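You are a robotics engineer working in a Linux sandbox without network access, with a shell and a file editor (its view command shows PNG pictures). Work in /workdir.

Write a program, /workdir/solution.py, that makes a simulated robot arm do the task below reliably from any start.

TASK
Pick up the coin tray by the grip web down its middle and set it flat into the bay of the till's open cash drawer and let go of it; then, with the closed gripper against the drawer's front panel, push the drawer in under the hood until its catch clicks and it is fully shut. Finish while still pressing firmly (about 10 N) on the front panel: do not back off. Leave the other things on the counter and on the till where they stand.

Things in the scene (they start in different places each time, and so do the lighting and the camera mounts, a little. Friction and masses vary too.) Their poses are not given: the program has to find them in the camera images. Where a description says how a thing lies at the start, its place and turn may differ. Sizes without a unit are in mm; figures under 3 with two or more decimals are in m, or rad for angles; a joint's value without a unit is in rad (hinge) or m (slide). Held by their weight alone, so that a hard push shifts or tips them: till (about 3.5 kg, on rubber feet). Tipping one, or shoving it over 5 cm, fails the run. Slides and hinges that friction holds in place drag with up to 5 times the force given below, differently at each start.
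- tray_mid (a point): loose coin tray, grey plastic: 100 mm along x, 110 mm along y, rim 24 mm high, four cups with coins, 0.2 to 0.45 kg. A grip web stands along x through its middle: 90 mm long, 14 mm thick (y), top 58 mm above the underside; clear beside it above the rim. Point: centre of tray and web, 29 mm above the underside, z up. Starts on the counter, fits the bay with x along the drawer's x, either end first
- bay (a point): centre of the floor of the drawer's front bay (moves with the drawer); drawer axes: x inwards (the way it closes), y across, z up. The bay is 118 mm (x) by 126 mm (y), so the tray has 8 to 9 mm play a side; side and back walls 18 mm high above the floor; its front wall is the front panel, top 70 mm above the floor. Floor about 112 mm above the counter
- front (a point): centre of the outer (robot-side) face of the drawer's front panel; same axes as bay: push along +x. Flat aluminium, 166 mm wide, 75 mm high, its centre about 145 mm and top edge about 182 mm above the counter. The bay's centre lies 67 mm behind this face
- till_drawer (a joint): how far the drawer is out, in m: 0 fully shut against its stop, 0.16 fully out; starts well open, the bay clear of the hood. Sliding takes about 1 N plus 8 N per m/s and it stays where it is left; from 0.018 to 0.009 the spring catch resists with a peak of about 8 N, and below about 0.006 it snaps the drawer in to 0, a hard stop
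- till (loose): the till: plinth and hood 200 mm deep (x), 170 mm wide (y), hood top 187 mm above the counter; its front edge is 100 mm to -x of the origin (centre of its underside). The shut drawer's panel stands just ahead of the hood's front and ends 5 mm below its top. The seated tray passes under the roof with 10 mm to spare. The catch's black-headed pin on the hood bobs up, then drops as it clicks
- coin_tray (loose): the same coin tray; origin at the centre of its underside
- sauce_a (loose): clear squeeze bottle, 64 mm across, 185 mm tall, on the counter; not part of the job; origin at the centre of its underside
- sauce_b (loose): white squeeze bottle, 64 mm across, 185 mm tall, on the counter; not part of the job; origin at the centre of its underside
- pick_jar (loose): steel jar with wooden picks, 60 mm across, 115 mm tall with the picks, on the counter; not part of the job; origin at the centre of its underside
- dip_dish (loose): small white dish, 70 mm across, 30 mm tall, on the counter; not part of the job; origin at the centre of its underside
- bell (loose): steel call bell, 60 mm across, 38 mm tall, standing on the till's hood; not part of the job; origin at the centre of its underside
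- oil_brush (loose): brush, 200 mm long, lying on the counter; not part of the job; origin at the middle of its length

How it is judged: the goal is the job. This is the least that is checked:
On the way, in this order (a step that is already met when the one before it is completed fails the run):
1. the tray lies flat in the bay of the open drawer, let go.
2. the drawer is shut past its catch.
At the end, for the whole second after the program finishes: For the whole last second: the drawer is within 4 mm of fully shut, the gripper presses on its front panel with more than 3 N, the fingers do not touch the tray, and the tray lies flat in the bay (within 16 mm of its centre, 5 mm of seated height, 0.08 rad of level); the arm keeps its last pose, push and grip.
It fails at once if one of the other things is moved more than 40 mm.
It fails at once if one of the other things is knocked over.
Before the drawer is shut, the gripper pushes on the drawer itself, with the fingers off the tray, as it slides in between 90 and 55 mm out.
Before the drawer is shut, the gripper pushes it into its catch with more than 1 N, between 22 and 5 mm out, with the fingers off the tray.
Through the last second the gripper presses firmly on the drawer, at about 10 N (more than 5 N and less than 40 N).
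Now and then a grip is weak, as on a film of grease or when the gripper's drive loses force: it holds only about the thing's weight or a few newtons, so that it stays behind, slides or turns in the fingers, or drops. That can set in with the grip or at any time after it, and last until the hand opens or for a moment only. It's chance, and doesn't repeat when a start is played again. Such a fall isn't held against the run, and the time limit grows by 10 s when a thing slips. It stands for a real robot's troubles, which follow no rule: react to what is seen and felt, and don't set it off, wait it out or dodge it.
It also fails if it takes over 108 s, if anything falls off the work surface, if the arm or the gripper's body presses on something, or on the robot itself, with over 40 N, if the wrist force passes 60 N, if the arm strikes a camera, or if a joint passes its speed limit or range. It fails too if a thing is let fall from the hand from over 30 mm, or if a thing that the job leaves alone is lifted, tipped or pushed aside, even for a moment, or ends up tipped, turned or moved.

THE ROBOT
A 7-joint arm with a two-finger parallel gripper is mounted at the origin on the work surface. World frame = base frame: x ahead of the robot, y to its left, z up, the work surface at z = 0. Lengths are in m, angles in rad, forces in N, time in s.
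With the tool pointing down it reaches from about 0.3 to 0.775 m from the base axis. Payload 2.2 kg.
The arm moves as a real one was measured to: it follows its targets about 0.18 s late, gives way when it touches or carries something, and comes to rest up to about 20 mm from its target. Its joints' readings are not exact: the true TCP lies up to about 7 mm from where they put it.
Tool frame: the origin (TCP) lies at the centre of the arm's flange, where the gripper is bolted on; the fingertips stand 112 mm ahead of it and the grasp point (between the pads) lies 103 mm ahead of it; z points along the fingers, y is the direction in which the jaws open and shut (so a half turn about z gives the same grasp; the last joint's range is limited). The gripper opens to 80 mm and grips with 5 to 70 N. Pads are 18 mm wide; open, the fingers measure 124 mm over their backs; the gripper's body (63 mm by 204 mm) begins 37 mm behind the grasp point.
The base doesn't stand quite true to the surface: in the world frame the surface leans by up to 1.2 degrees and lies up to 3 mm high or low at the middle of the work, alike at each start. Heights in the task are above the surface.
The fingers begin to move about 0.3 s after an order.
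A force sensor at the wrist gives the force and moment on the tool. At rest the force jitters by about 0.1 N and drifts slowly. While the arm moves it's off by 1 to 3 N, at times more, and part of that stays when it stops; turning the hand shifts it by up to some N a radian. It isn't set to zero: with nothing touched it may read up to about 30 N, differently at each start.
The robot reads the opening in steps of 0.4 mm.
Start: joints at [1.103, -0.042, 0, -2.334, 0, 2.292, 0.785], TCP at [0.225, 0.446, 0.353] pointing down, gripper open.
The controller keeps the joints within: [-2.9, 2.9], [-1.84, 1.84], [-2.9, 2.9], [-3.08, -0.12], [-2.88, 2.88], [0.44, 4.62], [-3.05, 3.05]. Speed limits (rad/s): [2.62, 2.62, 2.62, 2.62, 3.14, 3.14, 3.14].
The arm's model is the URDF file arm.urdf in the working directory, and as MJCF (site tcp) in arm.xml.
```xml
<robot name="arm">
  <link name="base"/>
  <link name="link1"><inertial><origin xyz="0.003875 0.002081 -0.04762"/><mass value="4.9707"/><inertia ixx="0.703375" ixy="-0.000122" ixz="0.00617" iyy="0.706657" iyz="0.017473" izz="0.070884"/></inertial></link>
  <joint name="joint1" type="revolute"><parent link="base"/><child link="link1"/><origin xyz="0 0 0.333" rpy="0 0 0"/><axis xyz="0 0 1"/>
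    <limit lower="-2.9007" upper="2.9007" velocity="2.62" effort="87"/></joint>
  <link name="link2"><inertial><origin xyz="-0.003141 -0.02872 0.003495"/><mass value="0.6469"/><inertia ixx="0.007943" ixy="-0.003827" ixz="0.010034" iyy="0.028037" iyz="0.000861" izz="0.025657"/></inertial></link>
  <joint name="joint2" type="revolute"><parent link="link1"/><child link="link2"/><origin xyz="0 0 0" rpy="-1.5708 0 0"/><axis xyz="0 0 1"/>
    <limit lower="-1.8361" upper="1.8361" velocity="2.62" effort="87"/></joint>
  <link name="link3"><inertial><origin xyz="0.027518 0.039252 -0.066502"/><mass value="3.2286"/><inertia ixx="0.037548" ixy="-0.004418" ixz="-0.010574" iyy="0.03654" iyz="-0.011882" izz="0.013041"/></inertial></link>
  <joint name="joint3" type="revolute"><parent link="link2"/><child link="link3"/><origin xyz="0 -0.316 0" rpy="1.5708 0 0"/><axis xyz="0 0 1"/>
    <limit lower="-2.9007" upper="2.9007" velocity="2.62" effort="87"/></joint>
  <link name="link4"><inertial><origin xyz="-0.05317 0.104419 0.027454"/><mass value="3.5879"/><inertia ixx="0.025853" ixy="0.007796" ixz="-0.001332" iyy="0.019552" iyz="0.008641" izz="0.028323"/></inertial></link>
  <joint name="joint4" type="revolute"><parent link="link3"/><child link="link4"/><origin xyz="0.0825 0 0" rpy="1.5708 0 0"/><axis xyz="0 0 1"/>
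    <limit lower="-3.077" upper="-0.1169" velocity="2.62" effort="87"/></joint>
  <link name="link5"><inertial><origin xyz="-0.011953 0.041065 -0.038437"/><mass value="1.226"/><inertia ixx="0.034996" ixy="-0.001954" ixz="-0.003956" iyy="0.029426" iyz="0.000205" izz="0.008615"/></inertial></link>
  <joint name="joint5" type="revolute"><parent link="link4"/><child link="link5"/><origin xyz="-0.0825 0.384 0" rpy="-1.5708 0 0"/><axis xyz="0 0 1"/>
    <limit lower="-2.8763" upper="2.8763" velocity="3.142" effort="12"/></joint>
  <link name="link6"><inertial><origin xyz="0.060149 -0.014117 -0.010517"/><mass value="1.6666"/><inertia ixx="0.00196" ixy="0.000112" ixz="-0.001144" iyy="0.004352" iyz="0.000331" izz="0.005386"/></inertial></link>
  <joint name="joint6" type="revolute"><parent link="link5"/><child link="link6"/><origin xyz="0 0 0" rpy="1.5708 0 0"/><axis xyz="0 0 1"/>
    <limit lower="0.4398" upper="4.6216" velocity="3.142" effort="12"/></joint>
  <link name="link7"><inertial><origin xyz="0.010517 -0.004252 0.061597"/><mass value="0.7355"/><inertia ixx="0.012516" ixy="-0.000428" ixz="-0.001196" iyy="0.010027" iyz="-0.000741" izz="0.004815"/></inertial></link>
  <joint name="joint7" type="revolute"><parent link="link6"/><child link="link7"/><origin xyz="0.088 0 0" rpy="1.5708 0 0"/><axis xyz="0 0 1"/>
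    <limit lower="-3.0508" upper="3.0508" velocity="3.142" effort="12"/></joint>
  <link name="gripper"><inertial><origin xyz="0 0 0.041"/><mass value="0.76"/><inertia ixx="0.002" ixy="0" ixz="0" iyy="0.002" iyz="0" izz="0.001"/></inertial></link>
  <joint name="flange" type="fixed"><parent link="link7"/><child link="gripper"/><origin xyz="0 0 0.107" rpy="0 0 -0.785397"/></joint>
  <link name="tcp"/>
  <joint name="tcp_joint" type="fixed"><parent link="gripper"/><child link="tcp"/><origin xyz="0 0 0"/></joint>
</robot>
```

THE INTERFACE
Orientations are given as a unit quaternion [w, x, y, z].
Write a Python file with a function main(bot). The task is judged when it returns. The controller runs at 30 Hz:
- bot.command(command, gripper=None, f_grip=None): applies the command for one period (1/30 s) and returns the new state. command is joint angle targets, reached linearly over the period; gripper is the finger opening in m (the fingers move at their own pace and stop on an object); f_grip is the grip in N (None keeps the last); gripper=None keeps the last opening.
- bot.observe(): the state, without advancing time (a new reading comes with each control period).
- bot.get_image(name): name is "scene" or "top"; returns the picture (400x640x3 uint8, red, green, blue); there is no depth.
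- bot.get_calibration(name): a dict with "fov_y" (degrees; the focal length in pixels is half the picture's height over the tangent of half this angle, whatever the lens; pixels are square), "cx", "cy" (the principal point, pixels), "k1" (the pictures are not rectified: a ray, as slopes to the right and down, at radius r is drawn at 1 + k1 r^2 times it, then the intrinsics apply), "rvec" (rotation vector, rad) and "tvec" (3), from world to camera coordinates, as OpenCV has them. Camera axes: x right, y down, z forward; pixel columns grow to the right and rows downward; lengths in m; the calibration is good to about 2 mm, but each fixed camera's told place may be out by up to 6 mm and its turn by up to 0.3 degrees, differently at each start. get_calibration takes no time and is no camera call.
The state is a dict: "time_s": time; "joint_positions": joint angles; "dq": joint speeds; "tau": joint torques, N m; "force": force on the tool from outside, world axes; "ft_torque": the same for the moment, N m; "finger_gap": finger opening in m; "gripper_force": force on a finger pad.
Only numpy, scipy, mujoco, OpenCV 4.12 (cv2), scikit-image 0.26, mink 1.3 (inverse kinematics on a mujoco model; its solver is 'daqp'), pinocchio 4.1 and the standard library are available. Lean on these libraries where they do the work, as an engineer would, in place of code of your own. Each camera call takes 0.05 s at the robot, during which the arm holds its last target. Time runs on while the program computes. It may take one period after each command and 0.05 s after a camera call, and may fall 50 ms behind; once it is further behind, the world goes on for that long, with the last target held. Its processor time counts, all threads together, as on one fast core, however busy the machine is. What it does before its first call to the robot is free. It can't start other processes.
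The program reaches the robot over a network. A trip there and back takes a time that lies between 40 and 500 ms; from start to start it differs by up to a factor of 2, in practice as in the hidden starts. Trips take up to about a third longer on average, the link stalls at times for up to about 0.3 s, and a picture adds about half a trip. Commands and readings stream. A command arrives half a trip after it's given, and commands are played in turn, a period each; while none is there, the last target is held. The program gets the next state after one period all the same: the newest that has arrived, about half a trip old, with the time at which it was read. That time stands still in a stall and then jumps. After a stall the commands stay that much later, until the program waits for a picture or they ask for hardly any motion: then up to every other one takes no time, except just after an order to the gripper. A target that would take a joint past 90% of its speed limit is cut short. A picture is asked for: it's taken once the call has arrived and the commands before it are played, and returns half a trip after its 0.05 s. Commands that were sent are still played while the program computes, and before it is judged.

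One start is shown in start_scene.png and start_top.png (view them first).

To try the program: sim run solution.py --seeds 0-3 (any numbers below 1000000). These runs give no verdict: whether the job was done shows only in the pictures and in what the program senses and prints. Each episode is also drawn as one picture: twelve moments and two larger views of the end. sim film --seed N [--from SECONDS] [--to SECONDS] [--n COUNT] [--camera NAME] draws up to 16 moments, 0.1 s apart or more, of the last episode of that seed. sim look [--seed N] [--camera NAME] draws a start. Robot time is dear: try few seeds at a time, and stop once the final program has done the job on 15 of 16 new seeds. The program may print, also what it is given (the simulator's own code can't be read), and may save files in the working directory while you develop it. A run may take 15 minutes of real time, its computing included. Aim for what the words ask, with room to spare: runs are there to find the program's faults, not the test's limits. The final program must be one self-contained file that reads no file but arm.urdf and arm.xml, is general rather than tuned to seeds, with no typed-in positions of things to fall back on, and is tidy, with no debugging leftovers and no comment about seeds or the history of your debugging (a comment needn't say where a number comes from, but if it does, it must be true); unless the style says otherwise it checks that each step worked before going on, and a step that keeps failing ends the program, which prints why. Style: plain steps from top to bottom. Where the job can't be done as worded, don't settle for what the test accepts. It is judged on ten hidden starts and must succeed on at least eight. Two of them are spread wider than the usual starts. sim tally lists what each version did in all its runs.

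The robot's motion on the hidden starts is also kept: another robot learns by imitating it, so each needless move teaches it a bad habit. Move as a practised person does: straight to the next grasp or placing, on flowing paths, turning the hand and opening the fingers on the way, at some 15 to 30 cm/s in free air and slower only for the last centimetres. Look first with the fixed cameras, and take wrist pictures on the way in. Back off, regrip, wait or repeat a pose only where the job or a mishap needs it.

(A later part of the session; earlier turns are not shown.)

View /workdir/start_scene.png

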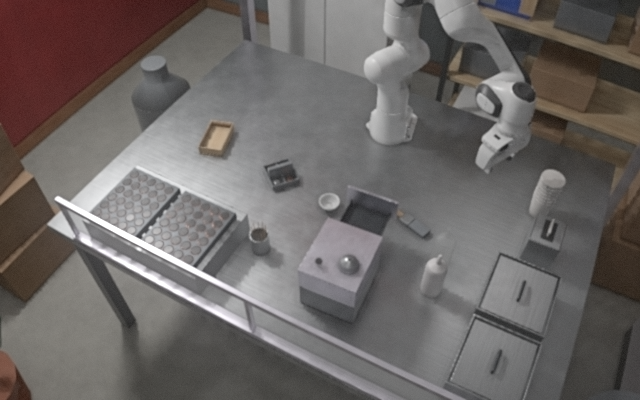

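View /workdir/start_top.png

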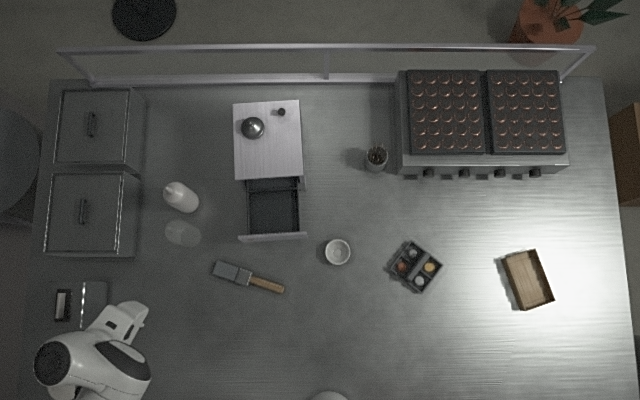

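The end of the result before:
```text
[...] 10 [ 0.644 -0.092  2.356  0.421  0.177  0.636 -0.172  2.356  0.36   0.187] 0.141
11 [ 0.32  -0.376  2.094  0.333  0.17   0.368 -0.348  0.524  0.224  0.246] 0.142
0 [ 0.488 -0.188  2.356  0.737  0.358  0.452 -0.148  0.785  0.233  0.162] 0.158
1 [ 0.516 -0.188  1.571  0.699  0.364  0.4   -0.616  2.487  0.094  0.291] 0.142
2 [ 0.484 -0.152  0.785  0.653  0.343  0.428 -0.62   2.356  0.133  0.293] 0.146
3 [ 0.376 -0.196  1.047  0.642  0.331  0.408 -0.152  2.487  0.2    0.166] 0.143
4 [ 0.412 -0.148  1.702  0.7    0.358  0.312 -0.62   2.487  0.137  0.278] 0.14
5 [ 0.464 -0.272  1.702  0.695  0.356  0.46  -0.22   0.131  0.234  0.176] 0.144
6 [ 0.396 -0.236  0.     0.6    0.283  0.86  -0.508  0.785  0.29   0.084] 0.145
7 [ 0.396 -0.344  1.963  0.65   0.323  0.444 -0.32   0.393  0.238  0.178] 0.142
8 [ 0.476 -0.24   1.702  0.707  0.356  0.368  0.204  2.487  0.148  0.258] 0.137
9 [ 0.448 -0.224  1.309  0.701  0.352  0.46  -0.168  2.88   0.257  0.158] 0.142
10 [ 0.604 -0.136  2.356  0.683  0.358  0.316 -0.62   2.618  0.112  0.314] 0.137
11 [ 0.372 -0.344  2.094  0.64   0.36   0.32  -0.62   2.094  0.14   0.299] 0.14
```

```bash
cd /workdir/dev; cat > arm0.py <<'E'
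import mujoco, mink, pickle
class Kin:
    def __init__(s):
        s.m=mujoco.MjModel.from_xml_path('arm.xml'); s.d=mujoco.MjData(s.m); s.c=mink.Configuration(s.m)
        s.task=mink.FrameTask('tcp','site',1.0,0.5,lm_damping=1e-3); s.post=mink.PostureTask(s.m,1e-2)
    def fk(s,q):
        s.d.qpos[:]=q; mujoco.mj_kinematics(s.m,s.d); R=s.d.site_xmat[0].reshape(3,3).copy()
        return s.d.site_xpos[0]+R[:,2]*.112,R
    def ik(s,p,R,q):
        s.c.update(q); s.task.set_target(mink.SE3.from_rotation_and_translation(mink.SO3.from_matrix(R),p-R[:,2]*.112))
        for _ in range(3):
            t=s.c.q.copy(); t[2]=0; s.post.set_target(t)
            s.c.integrate_inplace(mink.solve_ik(s.c,[s.task,s.post],1.0,'daqp',1e-8),1.0)
        return s.c.q.copy()
def down(a): return rot_z(a)@np.diag([1,-1,-1.])
E
cat > e1.py <<'E'
K=Kin()
def main(bot):
    ct=Camera(bot.get_calibration('top')); im=bot.get_image('top')
    till=rough_till(ct,im)[0]; tray=rough_tray(ct,im)[0]
    s=bot.observe(); q=s['joint_positions'].copy(); p,R=K.fk(q); yaw=np.arctan2(R[1,0],R[0,0]); L=[]
    print(p,yaw,till,tray)
    def go(p1,y1,T,hold):
        nonlocal p,yaw,q
        n=int(T*30)
        for i in range(1,n+int(hold*30)+1):
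            u=min(i/n,1); u=u**3*(10-15*u+6*u*u)
            pp=p+(np.array(p1)-p)*u
            q=K.ik(pp,down(yaw+(y1-yaw)*u),q); s=bot.command(q); L.append((q,pp,s))
        p=np.array(p1); yaw=y1
    go([tray[0],tray[1],.30],-1.0,3,1)
    go([tray[0],tray[1],.12],-1.0,1.3,1.2)
    go([tray[0],tray[1],.30],-1.0,1.3,.5)
    b=place(till,[-.19,0,.27])
    go(b,till[2],1.8,1.2)
    for d in ([.004,0,0],[.004,.004,0],[.004,.004,-.004],[-.006,.004,-.004],[-.006,-.006,-.004]):
        go(b+d,till[2],.3,.8)
    go(b+[-.006,-.006,-.04],till[2],2,.8)
    pickle.dump(L,open('dev/log.pkl','wb'))
E
cat per.py arm0.py e1.py > x.py; cd ..; sim run dev/x.py --seeds 0; cd dev; cp log.pkl e1_0.pkl; python -c "import matplotlib; print(matplotlib.__version__)"
```

```text
seed 0: ran (21.74 s, 0.4 s of it while the program computed)
  peaks (forces smoothed over 0.04 s; joint_speed as a share of its limit): {'wrist_N': 1.13, 'joint_speed': 0.43}
  printed:
    [0.22525766 0.44588781 0.23821124] 1.1029991363795333 [ 6.40000000e-01  1.48000000e-01 -2.09439510e-01  3.54463989e+02] [ 0.488      -0.188       2.35619449  0.7320779   0.36058894]
seed 0 drawn, picture: /workdir/pics/film_13_0.png
1 run
Traceback (most recent call last):
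  File "<string>", line 1, in <module>
    import matplotlib; print(matplotlib.__version__)
    ^^^^^^^^^^^^^^^^^
ModuleNotFoundError: No module named 'matplotlib'
```

```bash
cd /workdir/dev; cat > plot.py <<'E'
import numpy as np, cv2
COL=[(0,0,220),(0,150,0),(220,0,0),(0,160,200),(200,0,200),(160,160,0),(0,0,0)]
def plot(fn,panels,W=1700,H=230):
    ims=[]
    t0=min(p[1].min() for p in panels); t1=max(p[1].max() for p in panels)
    for name,t,Y in panels:
        Y=np.array(Y).reshape(len(t),-1); im=np.full((H,W,3),255,np.uint8); lo,hi=Y.min(),Y.max()+1e-9
        X=lambda t:60+(t-t0)/(t1-t0)*(W-70); V=lambda y:H-15-(y-lo)/(hi-lo)*(H-30)
        st=10**np.floor(np.log10((hi-lo)/3)); st*=1 if (hi-lo)/st<8 else 2 if (hi-lo)/st<16 else 5
        for y in np.arange(np.ceil(lo/st)*st,hi,st):
            cv2.line(im,(60,int(V(y))),(W,int(V(y))),(225,)*3); cv2.putText(im,f'{y:.4g}' if abs(y)>1e-9 else '0',(2,int(V(y))+4),0,.4,(0,0,0))
        for x in np.arange(np.ceil(t0),t1):
            cv2.line(im,(int(X(x)),0),(int(X(x)),H),(225,)*3); cv2.putText(im,f'{x:.0f}',(int(X(x)),H-2),0,.4,(0,0,0))
        for k in range(Y.shape[1]): cv2.polylines(im,[np.c_[X(t),V(Y[:,k])].astype(np.int32)],False,COL[k],1,cv2.LINE_AA)
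        cv2.putText(im,name,(70,14),0,.5,(0,0,0)); ims.append(im)
    cv2.imwrite(fn,np.vstack(ims))
E
cat > a1.py <<'E'
import os; os.chdir('/workdir'); import sys; sys.path.insert(0,'dev')
exec(open('dev/per.py').read()); exec(open('dev/arm0.py').read()); from plot import plot
np.set_printoptions(precision=3,suppress=True,linewidth=160)
K=Kin(); L=pickle.load(open('dev/e1_0.pkl','rb'))
Q=np.array([l[0] for l in L]); P=np.array([l[1] for l in L]); g=lambda k:np.array([l[2][k] for l in L])
t=g('time_s'); q=g('joint_positions'); p=np.array([K.fk(x)[0] for x in q]); n=np.arange(len(t))
for lag in range(8,20): print(lag,np.abs(np.diff(q[lag:]-Q[:-lag],axis=0)).mean()*1000)
sh=lambda A,k:A[np.maximum(n-k,0)]
T=n/30;lag=14
plot('dev/t1.png',[('t-n',T,t-T),('P',T,P),('err mm',T,1000*(p-sh(P,lag))),('q err mrad',T,1000*(q-sh(Q,lag))),('dq',T,g('dq')),('F',T,g('force')-g('force')[0]),('M',T,g('ft_torque')-g('ft_torque')[0])])
E
python a1.py
```

View /workdir/dev/t1.png

View /workdir/pics/film_13_0.png

```text
8 1.1769876251184919
9 1.0699542954271135
10 0.9665278831082077
11 0.8710925855121655
12 0.7872730199415261
13 0.7345942630794658
14 0.7217043636737265
15 0.7488305923511857
16 0.7996419676725345
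17 0.8695494598340843
18 0.952967936873982
19 1.0488965955493348
```

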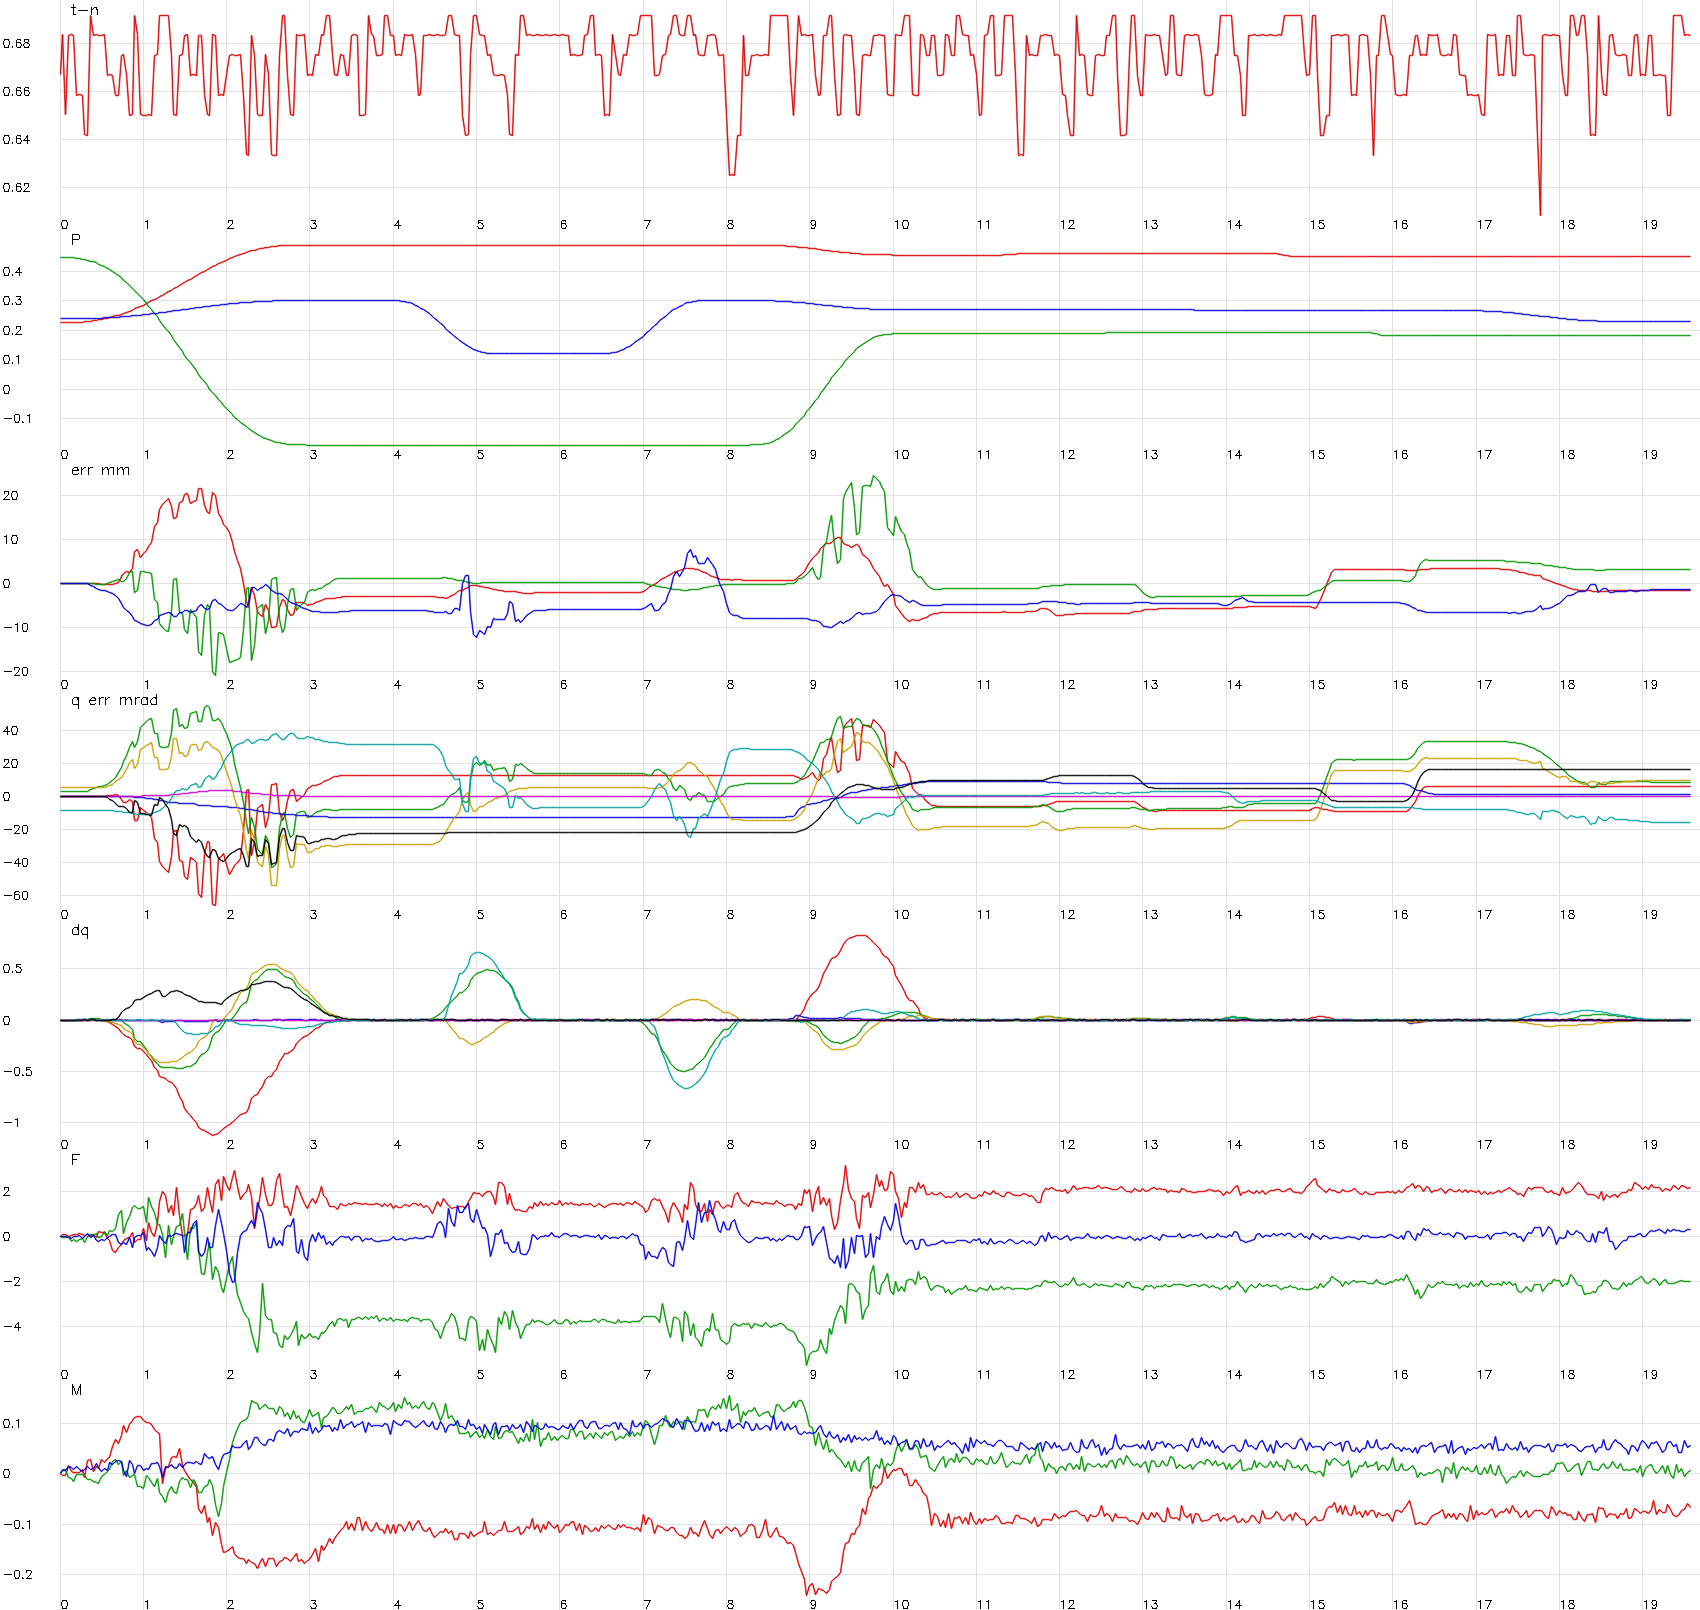

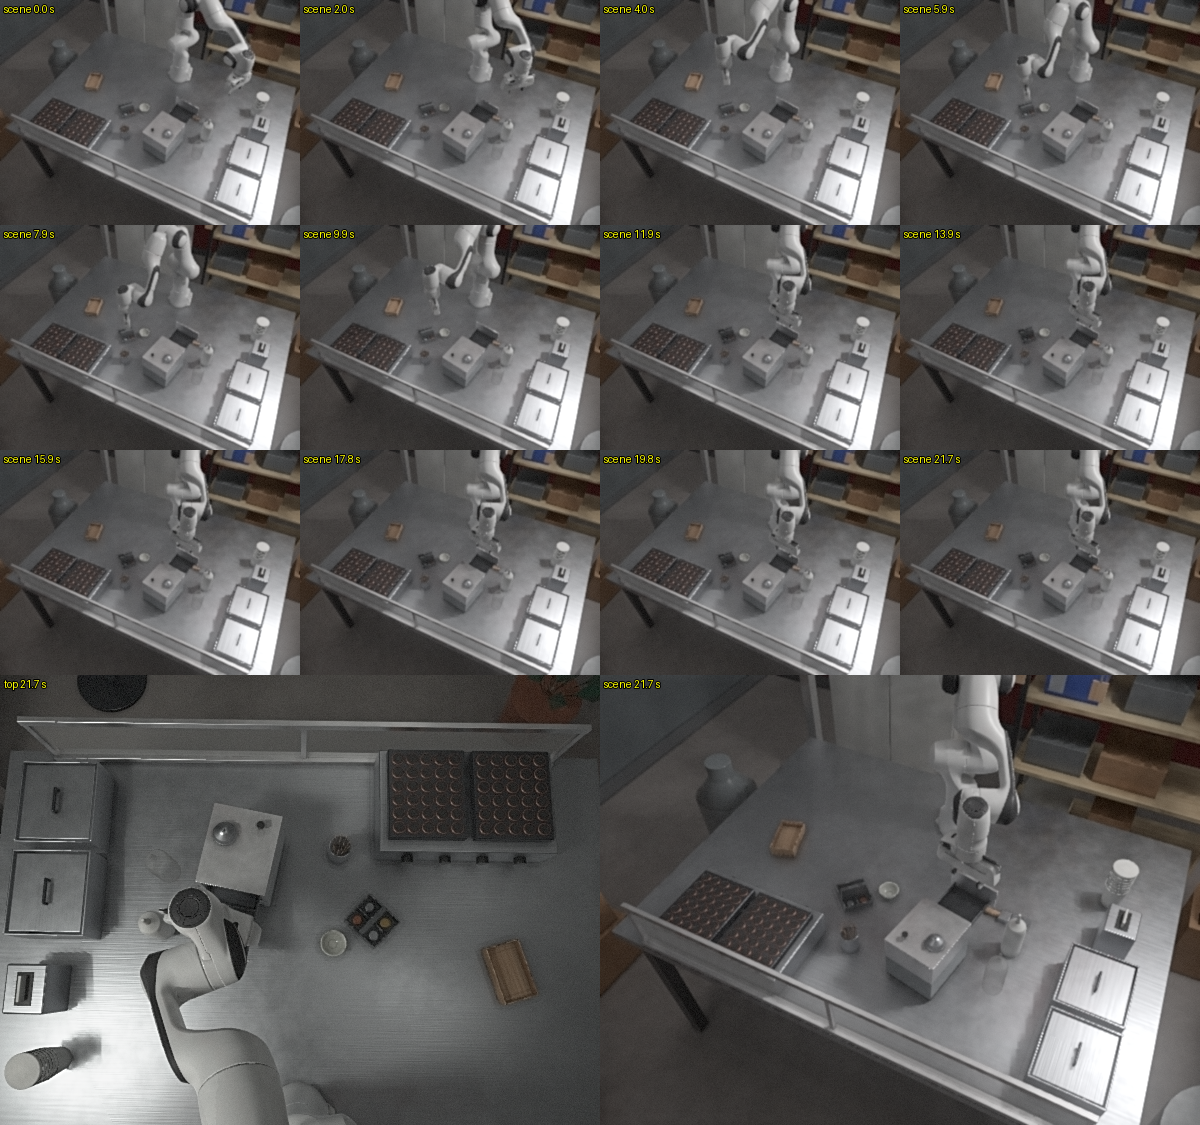

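```bash
cd /workdir/dev; cat > a2.py <<'E'
exec(open('/workdir/dev/a1.py').read().split('for lag')[0])
tau=g('tau'); dq=g('dq'); m,d=K.m,K.d
G=[];J=[];M=[]
for x,v in zip(q,dq):
    d.qpos[:]=x; d.qvel[:]=v; mujoco.mj_forward(m,d); G.append(d.qfrc_bias.copy()); j=np.zeros((6,7)); mujoco.mj_jacSite(m,d,j[:3],j[3:],0); J.append(j)
G=np.array(G);J=np.array(J); T=n/30
best=None
for dl in np.arange(0.7,1.3,.02):
    Qc=np.array([np.interp(t,T+dl,Q[:,k]) for k in range(7)]).T; e=Qc-q
    cols=[]
    for v in (e,-dq):
        for k in range(7): c=np.zeros_like(v); c[:,k]=v[:,k]; cols.append(c.ravel())
        for sl in (slice(0,3),slice(3,6)): cols.append(np.einsum('nij,ni->nj',J[:,sl],np.einsum('nij,nj->ni',J[:,sl],v)).ravel())
    A=np.array(cols).T; y=(tau-G).ravel(); w=np.linalg.lstsq(A,y,rcond=None)[0]; r=(A@w-y).std()
    if best is None or r<best[0]: best=(r,dl,w,e)
print(best[:3], y.std()); e=best[3]
Kp=np.einsum('nij,i,nik->njk',J,[750]*3+[15]*3,J)+np.diag([40,30,50,25,35,25,10])
Kd=np.einsum('nij,i,nik->njk',J,[37]*3+[2]*3,J)+np.diag([4,6,5,5,3,2,1])
u=np.einsum('nij,nj->ni',Kp,e)-np.einsum('nij,nj->ni',Kd,dq)
plot('dev/t1.png',[(f'j{k+1}',T,np.c_[(tau-G)[:,k],u[:,k],np.tanh(dq[:,k]*50)]) for k in range(7)])
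E
python a2.py
```

View /workdir/dev/t1.png

```text
(np.float64(0.19914162683563766), np.float64(0.9400000000000002), array([ 30.071,  23.726,  62.116,  24.917, -63.84 ,  24.271,  11.903, 349.745,  12.546,   4.862,   5.121,   7.805,   6.531,   0.334,   2.952,   1.244,  41.254,
         2.4  ])) 1.012182318017417
```

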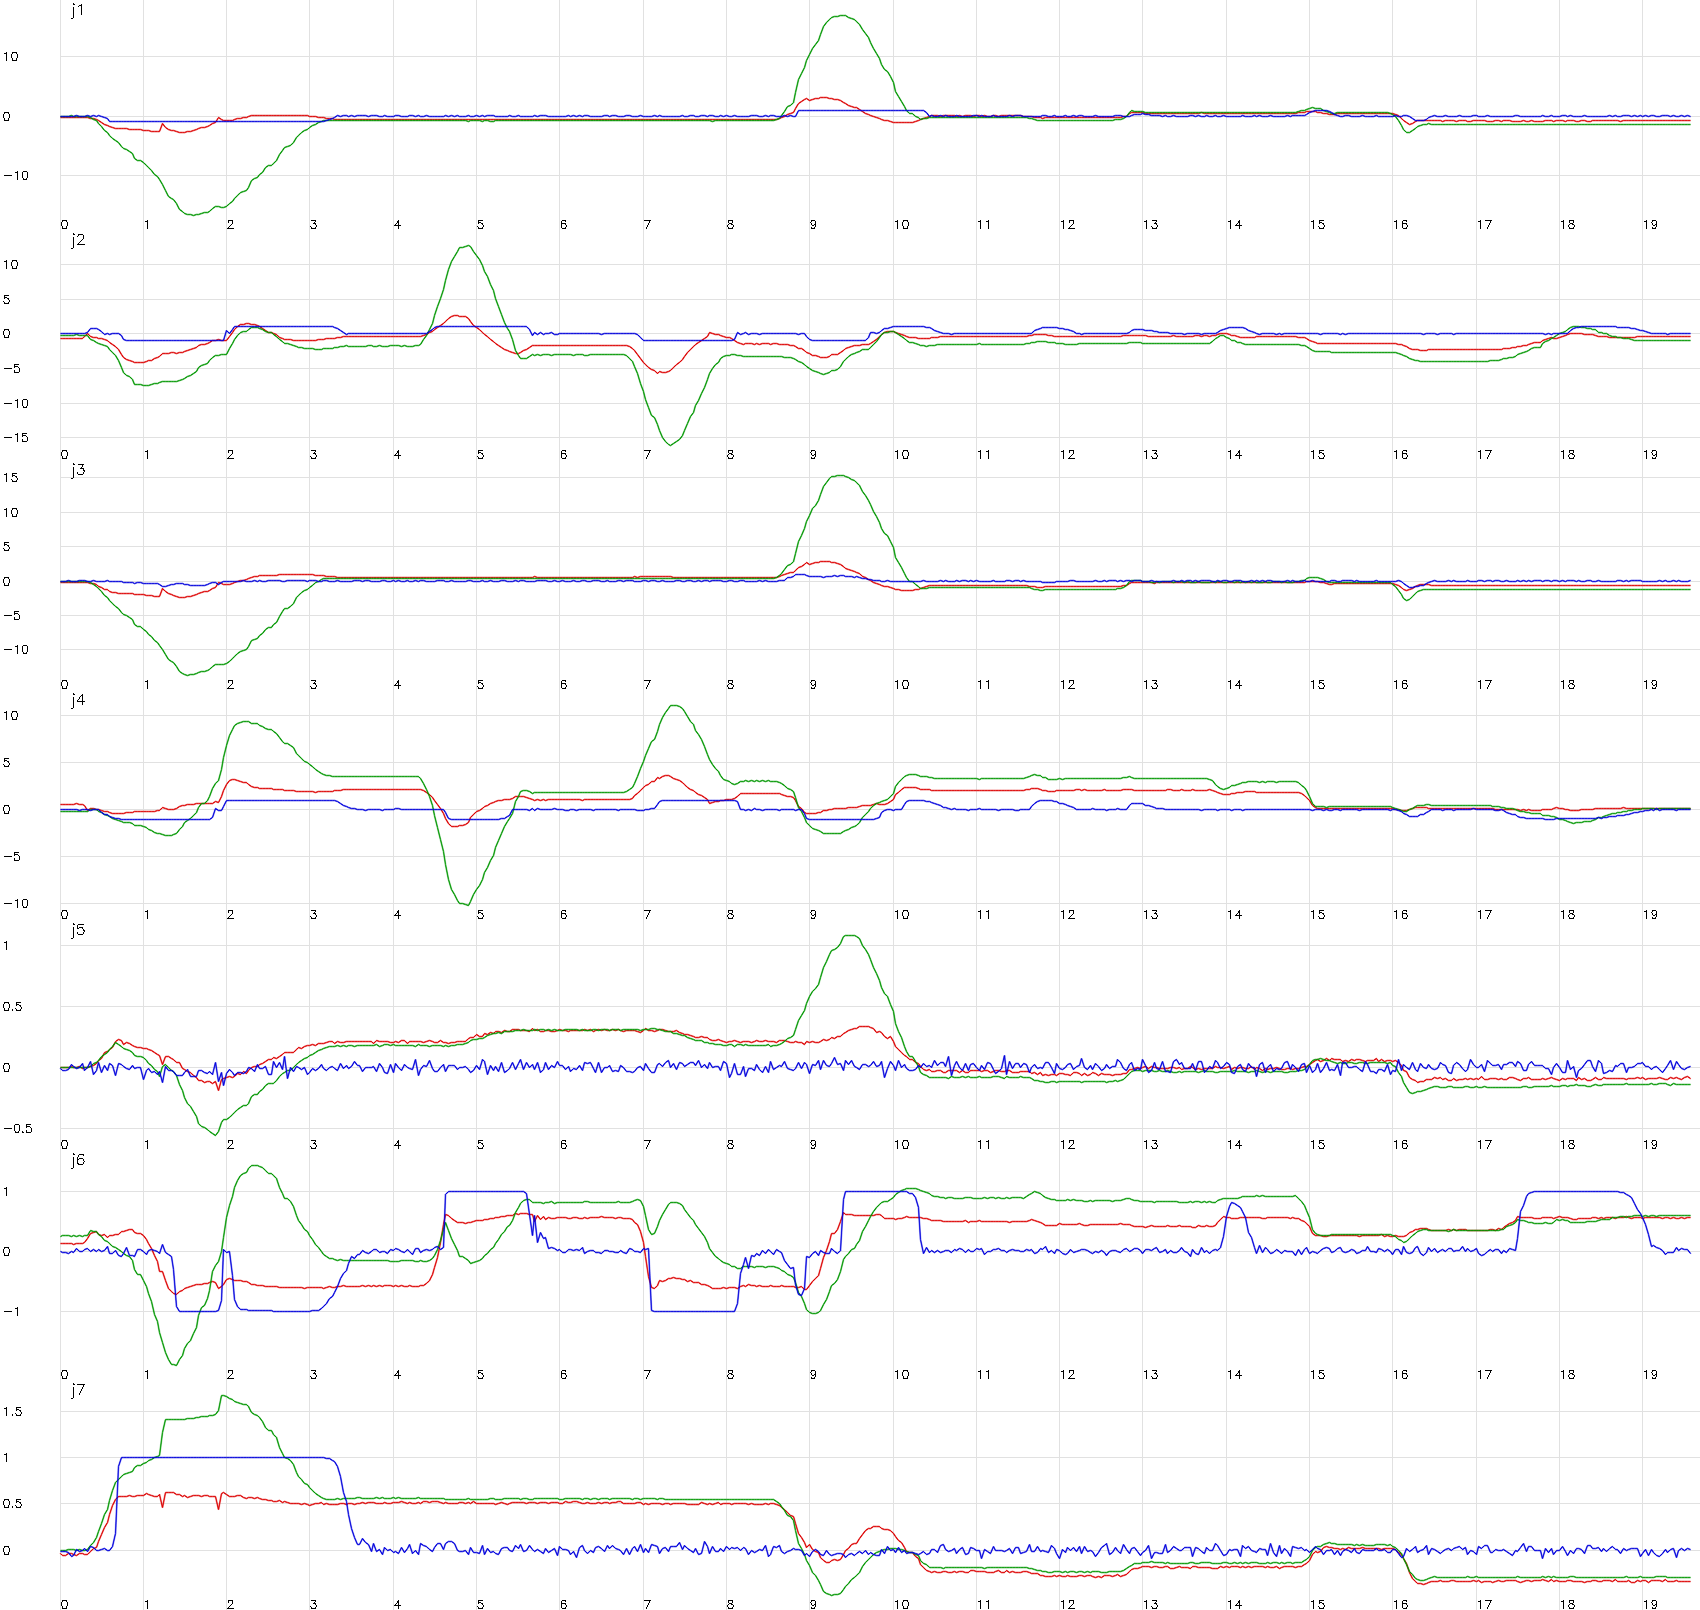

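```bash
cd /workdir/dev; cat > a3.py <<'E'
exec(open('/workdir/dev/a1.py').read().split('for lag')[0])
tau=g('tau'); dq=g('dq'); m,d=K.m,K.d
keep=np.r_[True,np.diff(t)>1e-6]; t,q,dq,tau=t[keep],q[keep],dq[keep],tau[keep]; T=n/30
dd=np.gradient(dq,t,axis=0)
G=[];J=[];I=[]
for x,v,a in zip(q,dq,dd):
    d.qpos[:]=x; d.qvel[:]=v; mujoco.mj_forward(m,d); G.append(d.qfrc_bias.copy()); j=np.zeros((6,7)); mujoco.mj_jacSite(m,d,j[:3],j[3:],0); J.append(j); r=np.zeros(7); mujoco.mj_mulM(m,d,r,a.copy()); I.append(r)
G=np.array(G);J=np.array(J);I=np.array(I)
Qc=np.array([np.interp(t,T+.94,Q[:,k]) for k in range(7)]).T; e=Qc-q
st=(np.abs(dq).max(1)<.006)&(np.abs(Qc-np.array([np.interp(t+.1,T+.94,Q[:,k]) for k in range(7)]).T).max(1)<1e-4)
cols=[];v=e
for k in range(7): c=np.zeros_like(v); c[:,k]=v[:,k]; cols.append(c[st].ravel())
for sl in (slice(0,3),slice(3,6)): cols.append(np.einsum('nij,ni->nj',J[:,sl],np.einsum('nij,nj->ni',J[:,sl],v))[st].ravel())
A=np.array(cols).T; y=(tau-G)[st].ravel(); w=np.linalg.lstsq(A,y,rcond=None)[0]; print(w,(A@w-y).std())
F=tau-G-I
for k in range(7):
    mv=np.abs(dq[:,k])>.012
    if mv.sum()>5:
        A=np.c_[np.ones(mv.sum()),np.sign(dq[mv,k]),dq[mv,k]]; w=np.linalg.lstsq(A,F[mv,k],rcond=None)[0]; print(k+1,w,(A@w-F[mv,k]).std())
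plot('dev/t1.png',[(f'j{k+1}',t,np.c_[F[:,k],-J[:,2,k]*-2.5,np.tanh(dq[:,k]*50)]) for k in range(7)])
E
python a3.py
```

View /workdir/dev/t1.png

```text
[   32.441    27.354    59.337    28.7   -3472.557    25.979    12.699   354.988    11.506] 0.11628260268626414
1 [-0.14   0.812  0.318] 0.2313686026996662
2 [-1.43   1.124  0.569] 0.15980653957817997
3 [ 0.009  1.139 -8.159] 0.11900364854892022
4 [1.087 1.044 0.274] 0.11154446454839738
6 [-0.014  0.578 -0.109] 0.023787647467250046
7 [0.265 0.265 0.124] 0.031812298687784756
```

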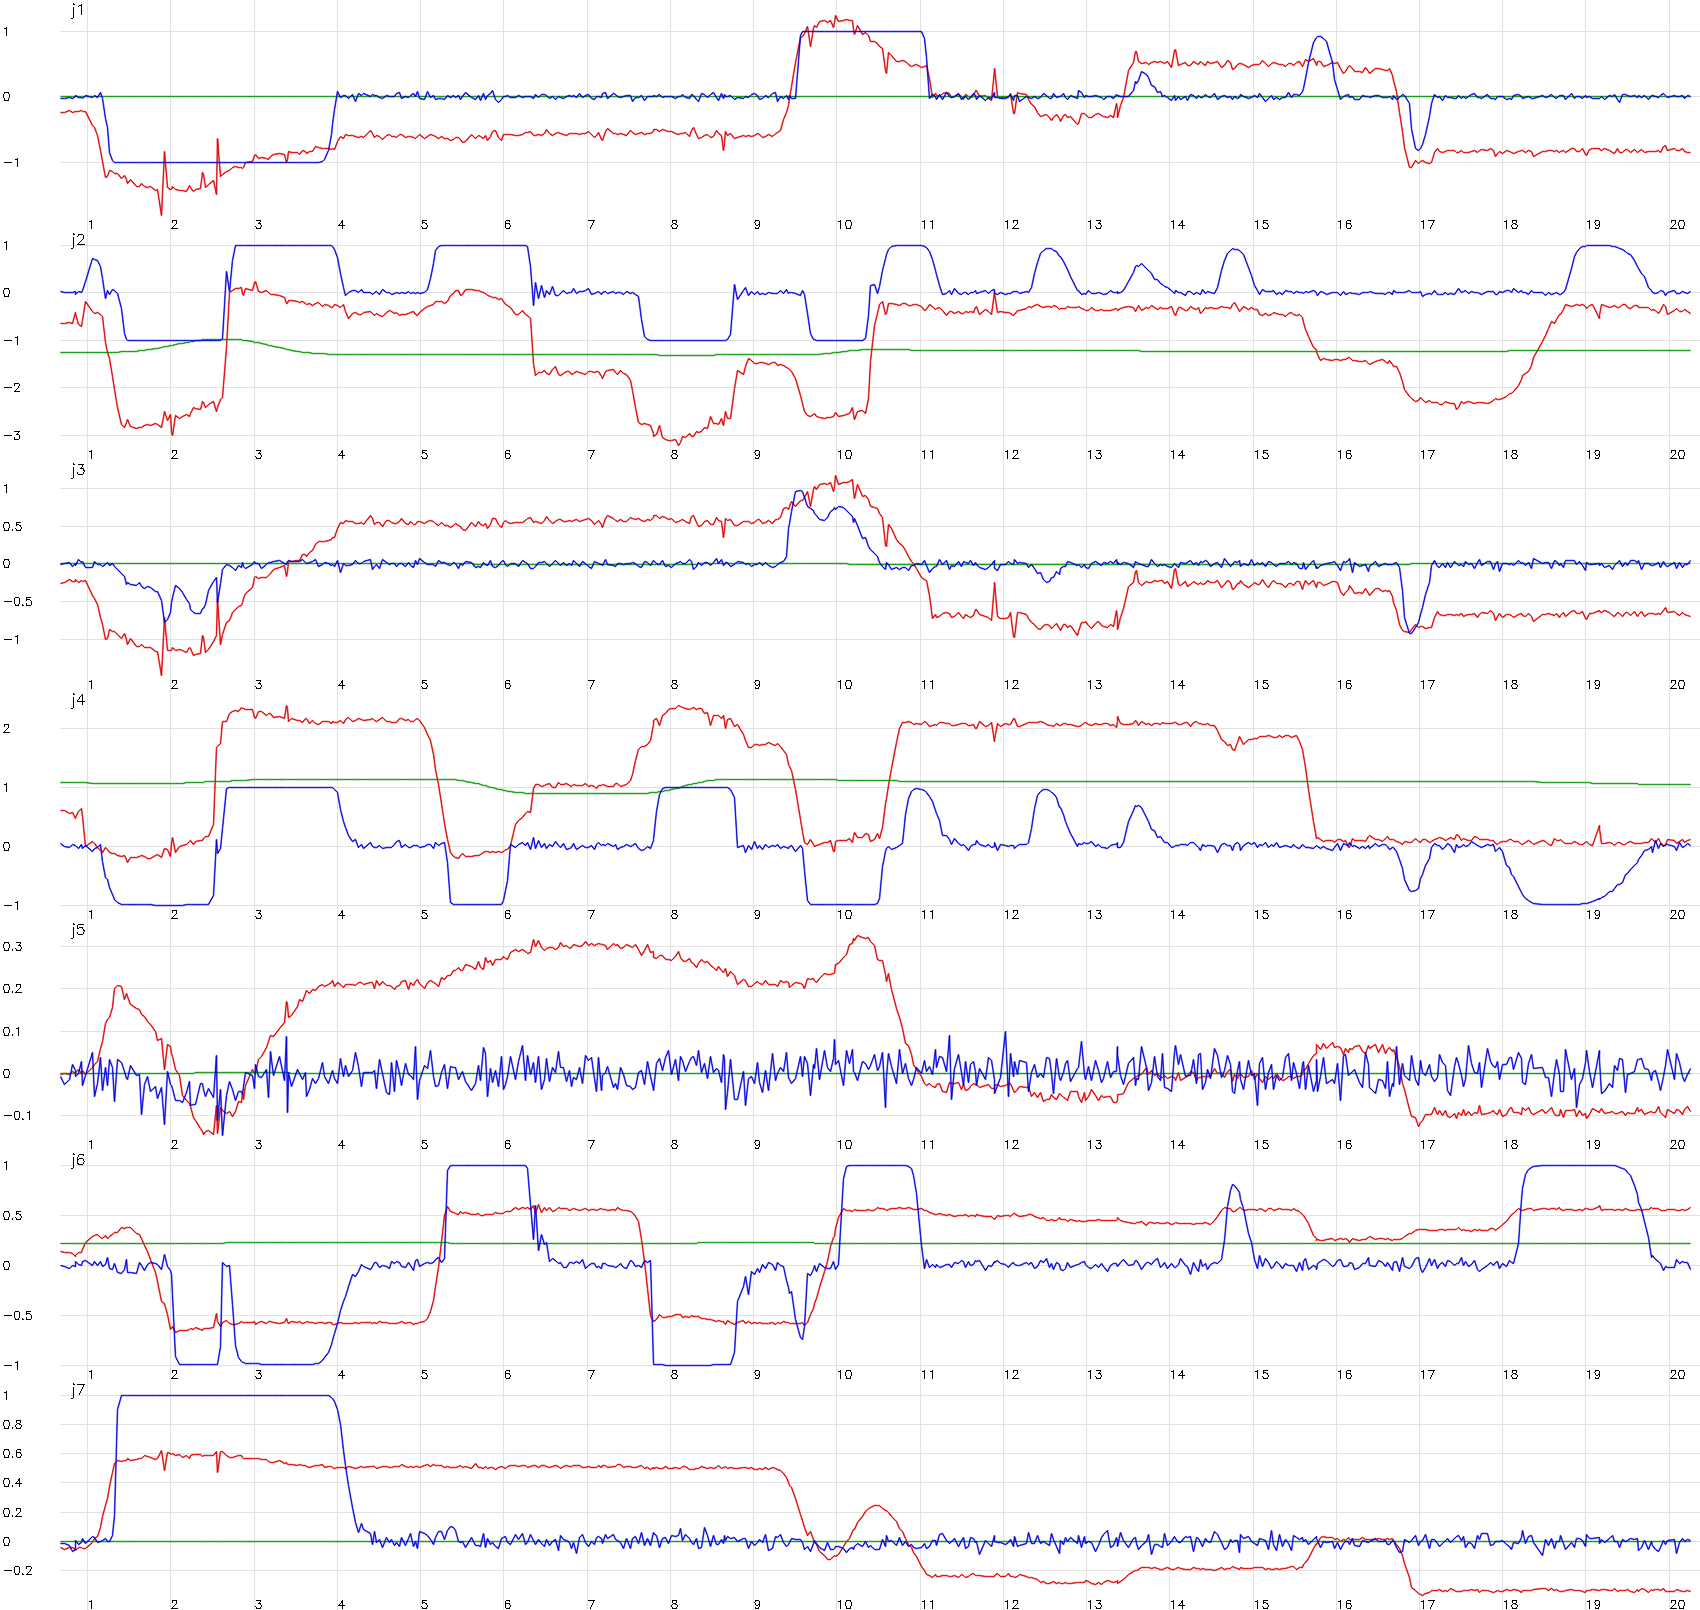

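```bash
cd /workdir/dev; cat >> a3.py <<'E'
cols2=list(cols)
for k in range(7): c=np.zeros_like(v); c[:,k]=1; cols2.append(c[st].ravel())
A=np.array(cols2).T; w=np.linalg.lstsq(A,y,rcond=None)[0]; print(w,(A@w-y).std())
for kx in (300,350,400,450):
    Kp=np.einsum('nij,i,nik->njk',J,[kx]*3+[15]*3,J)+np.diag([40,30,50,25,35,25,10])
    r=(np.einsum('nij,nj->ni',Kp,e)-(tau-G))[st]; print(kx,r.mean(0),r.std(0))
E
python a3.py | tail -6; cd ..; time (for s in $(seq 100 179); do sim look --seed $s --camera top >/dev/null; done); mkdir -p dev/looks; mv pics/look_1[0-9][0-9].png dev/looks; ls dev/looks | wc -l; ls pics
```

```text
[   34.2      32.646    57.093    24.998 -8858.33     27.058    14.368   359.358     9.838    -0.002     0.189     0.002     0.19     -0.047     0.015
    -0.035] 0.07830960235675613
300 [-0.    -0.08   0.007 -0.285 -0.021  0.003  0.045] [0.176 0.15  0.174 0.144 0.015 0.055 0.008]
350 [-0.022 -0.201 -0.014 -0.163 -0.022  0.031  0.045] [0.152 0.142 0.15  0.116 0.015 0.034 0.008]
400 [-0.043 -0.323 -0.035 -0.042 -0.024  0.059  0.045] [0.134 0.151 0.132 0.126 0.015 0.02  0.008]
450 [-0.064 -0.444 -0.057  0.079 -0.025  0.087  0.045] [0.125 0.174 0.124 0.167 0.016 0.027 0.008]
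0
film_13_0.png
look_1.png
look_10.png
look_11.png
look_12.png
look_13.png
look_14.png
look_15.png
look_16.png
look_17.png
look_18.png
look_19.png
look_2.png
look_20.png
look_21.png
look_22.png
look_23.png
look_24.png
look_25.png
look_26.png
look_27.png
look_28.png
look_29.png
look_3.png
look_30.png
look_31.png
look_32.png
look_33.png
look_34.png
look_35.png
look_36.png
look_37.png
look_38.png
look_39.png
look_4.png
look_40.png
look_41.png
look_42.png
look_43.png
look_44.png
look_45.png
look_46.png
look_47.png
look_48.png
look_49.png
look_5.png
look_50.png
look_51.png
look_52.png
look_53.png
look_54.png
look_55.png
look_56.png
look_57.png
look_58.png
look_59.png
look_6.png
look_60.png
look_61.png
look_62.png
look_63.png
look_64.png
look_65.png
look_66.png
look_67.png
look_68.png
look_69.png
look_7.png
look_70.png
look_71.png
look_72.png
look_73.png
look_74.png
look_75.png
look_76.png
look_77.png
look_78.png
look_79.png
look_8.png
look_80.png
look_81.png
look_82.png
look_9.png

real	2m29.476s
user	0m2.354s
sys	0m0.520s
mv: cannot stat 'pics/look_1[0-9][0-9].png': No such file or directory
```

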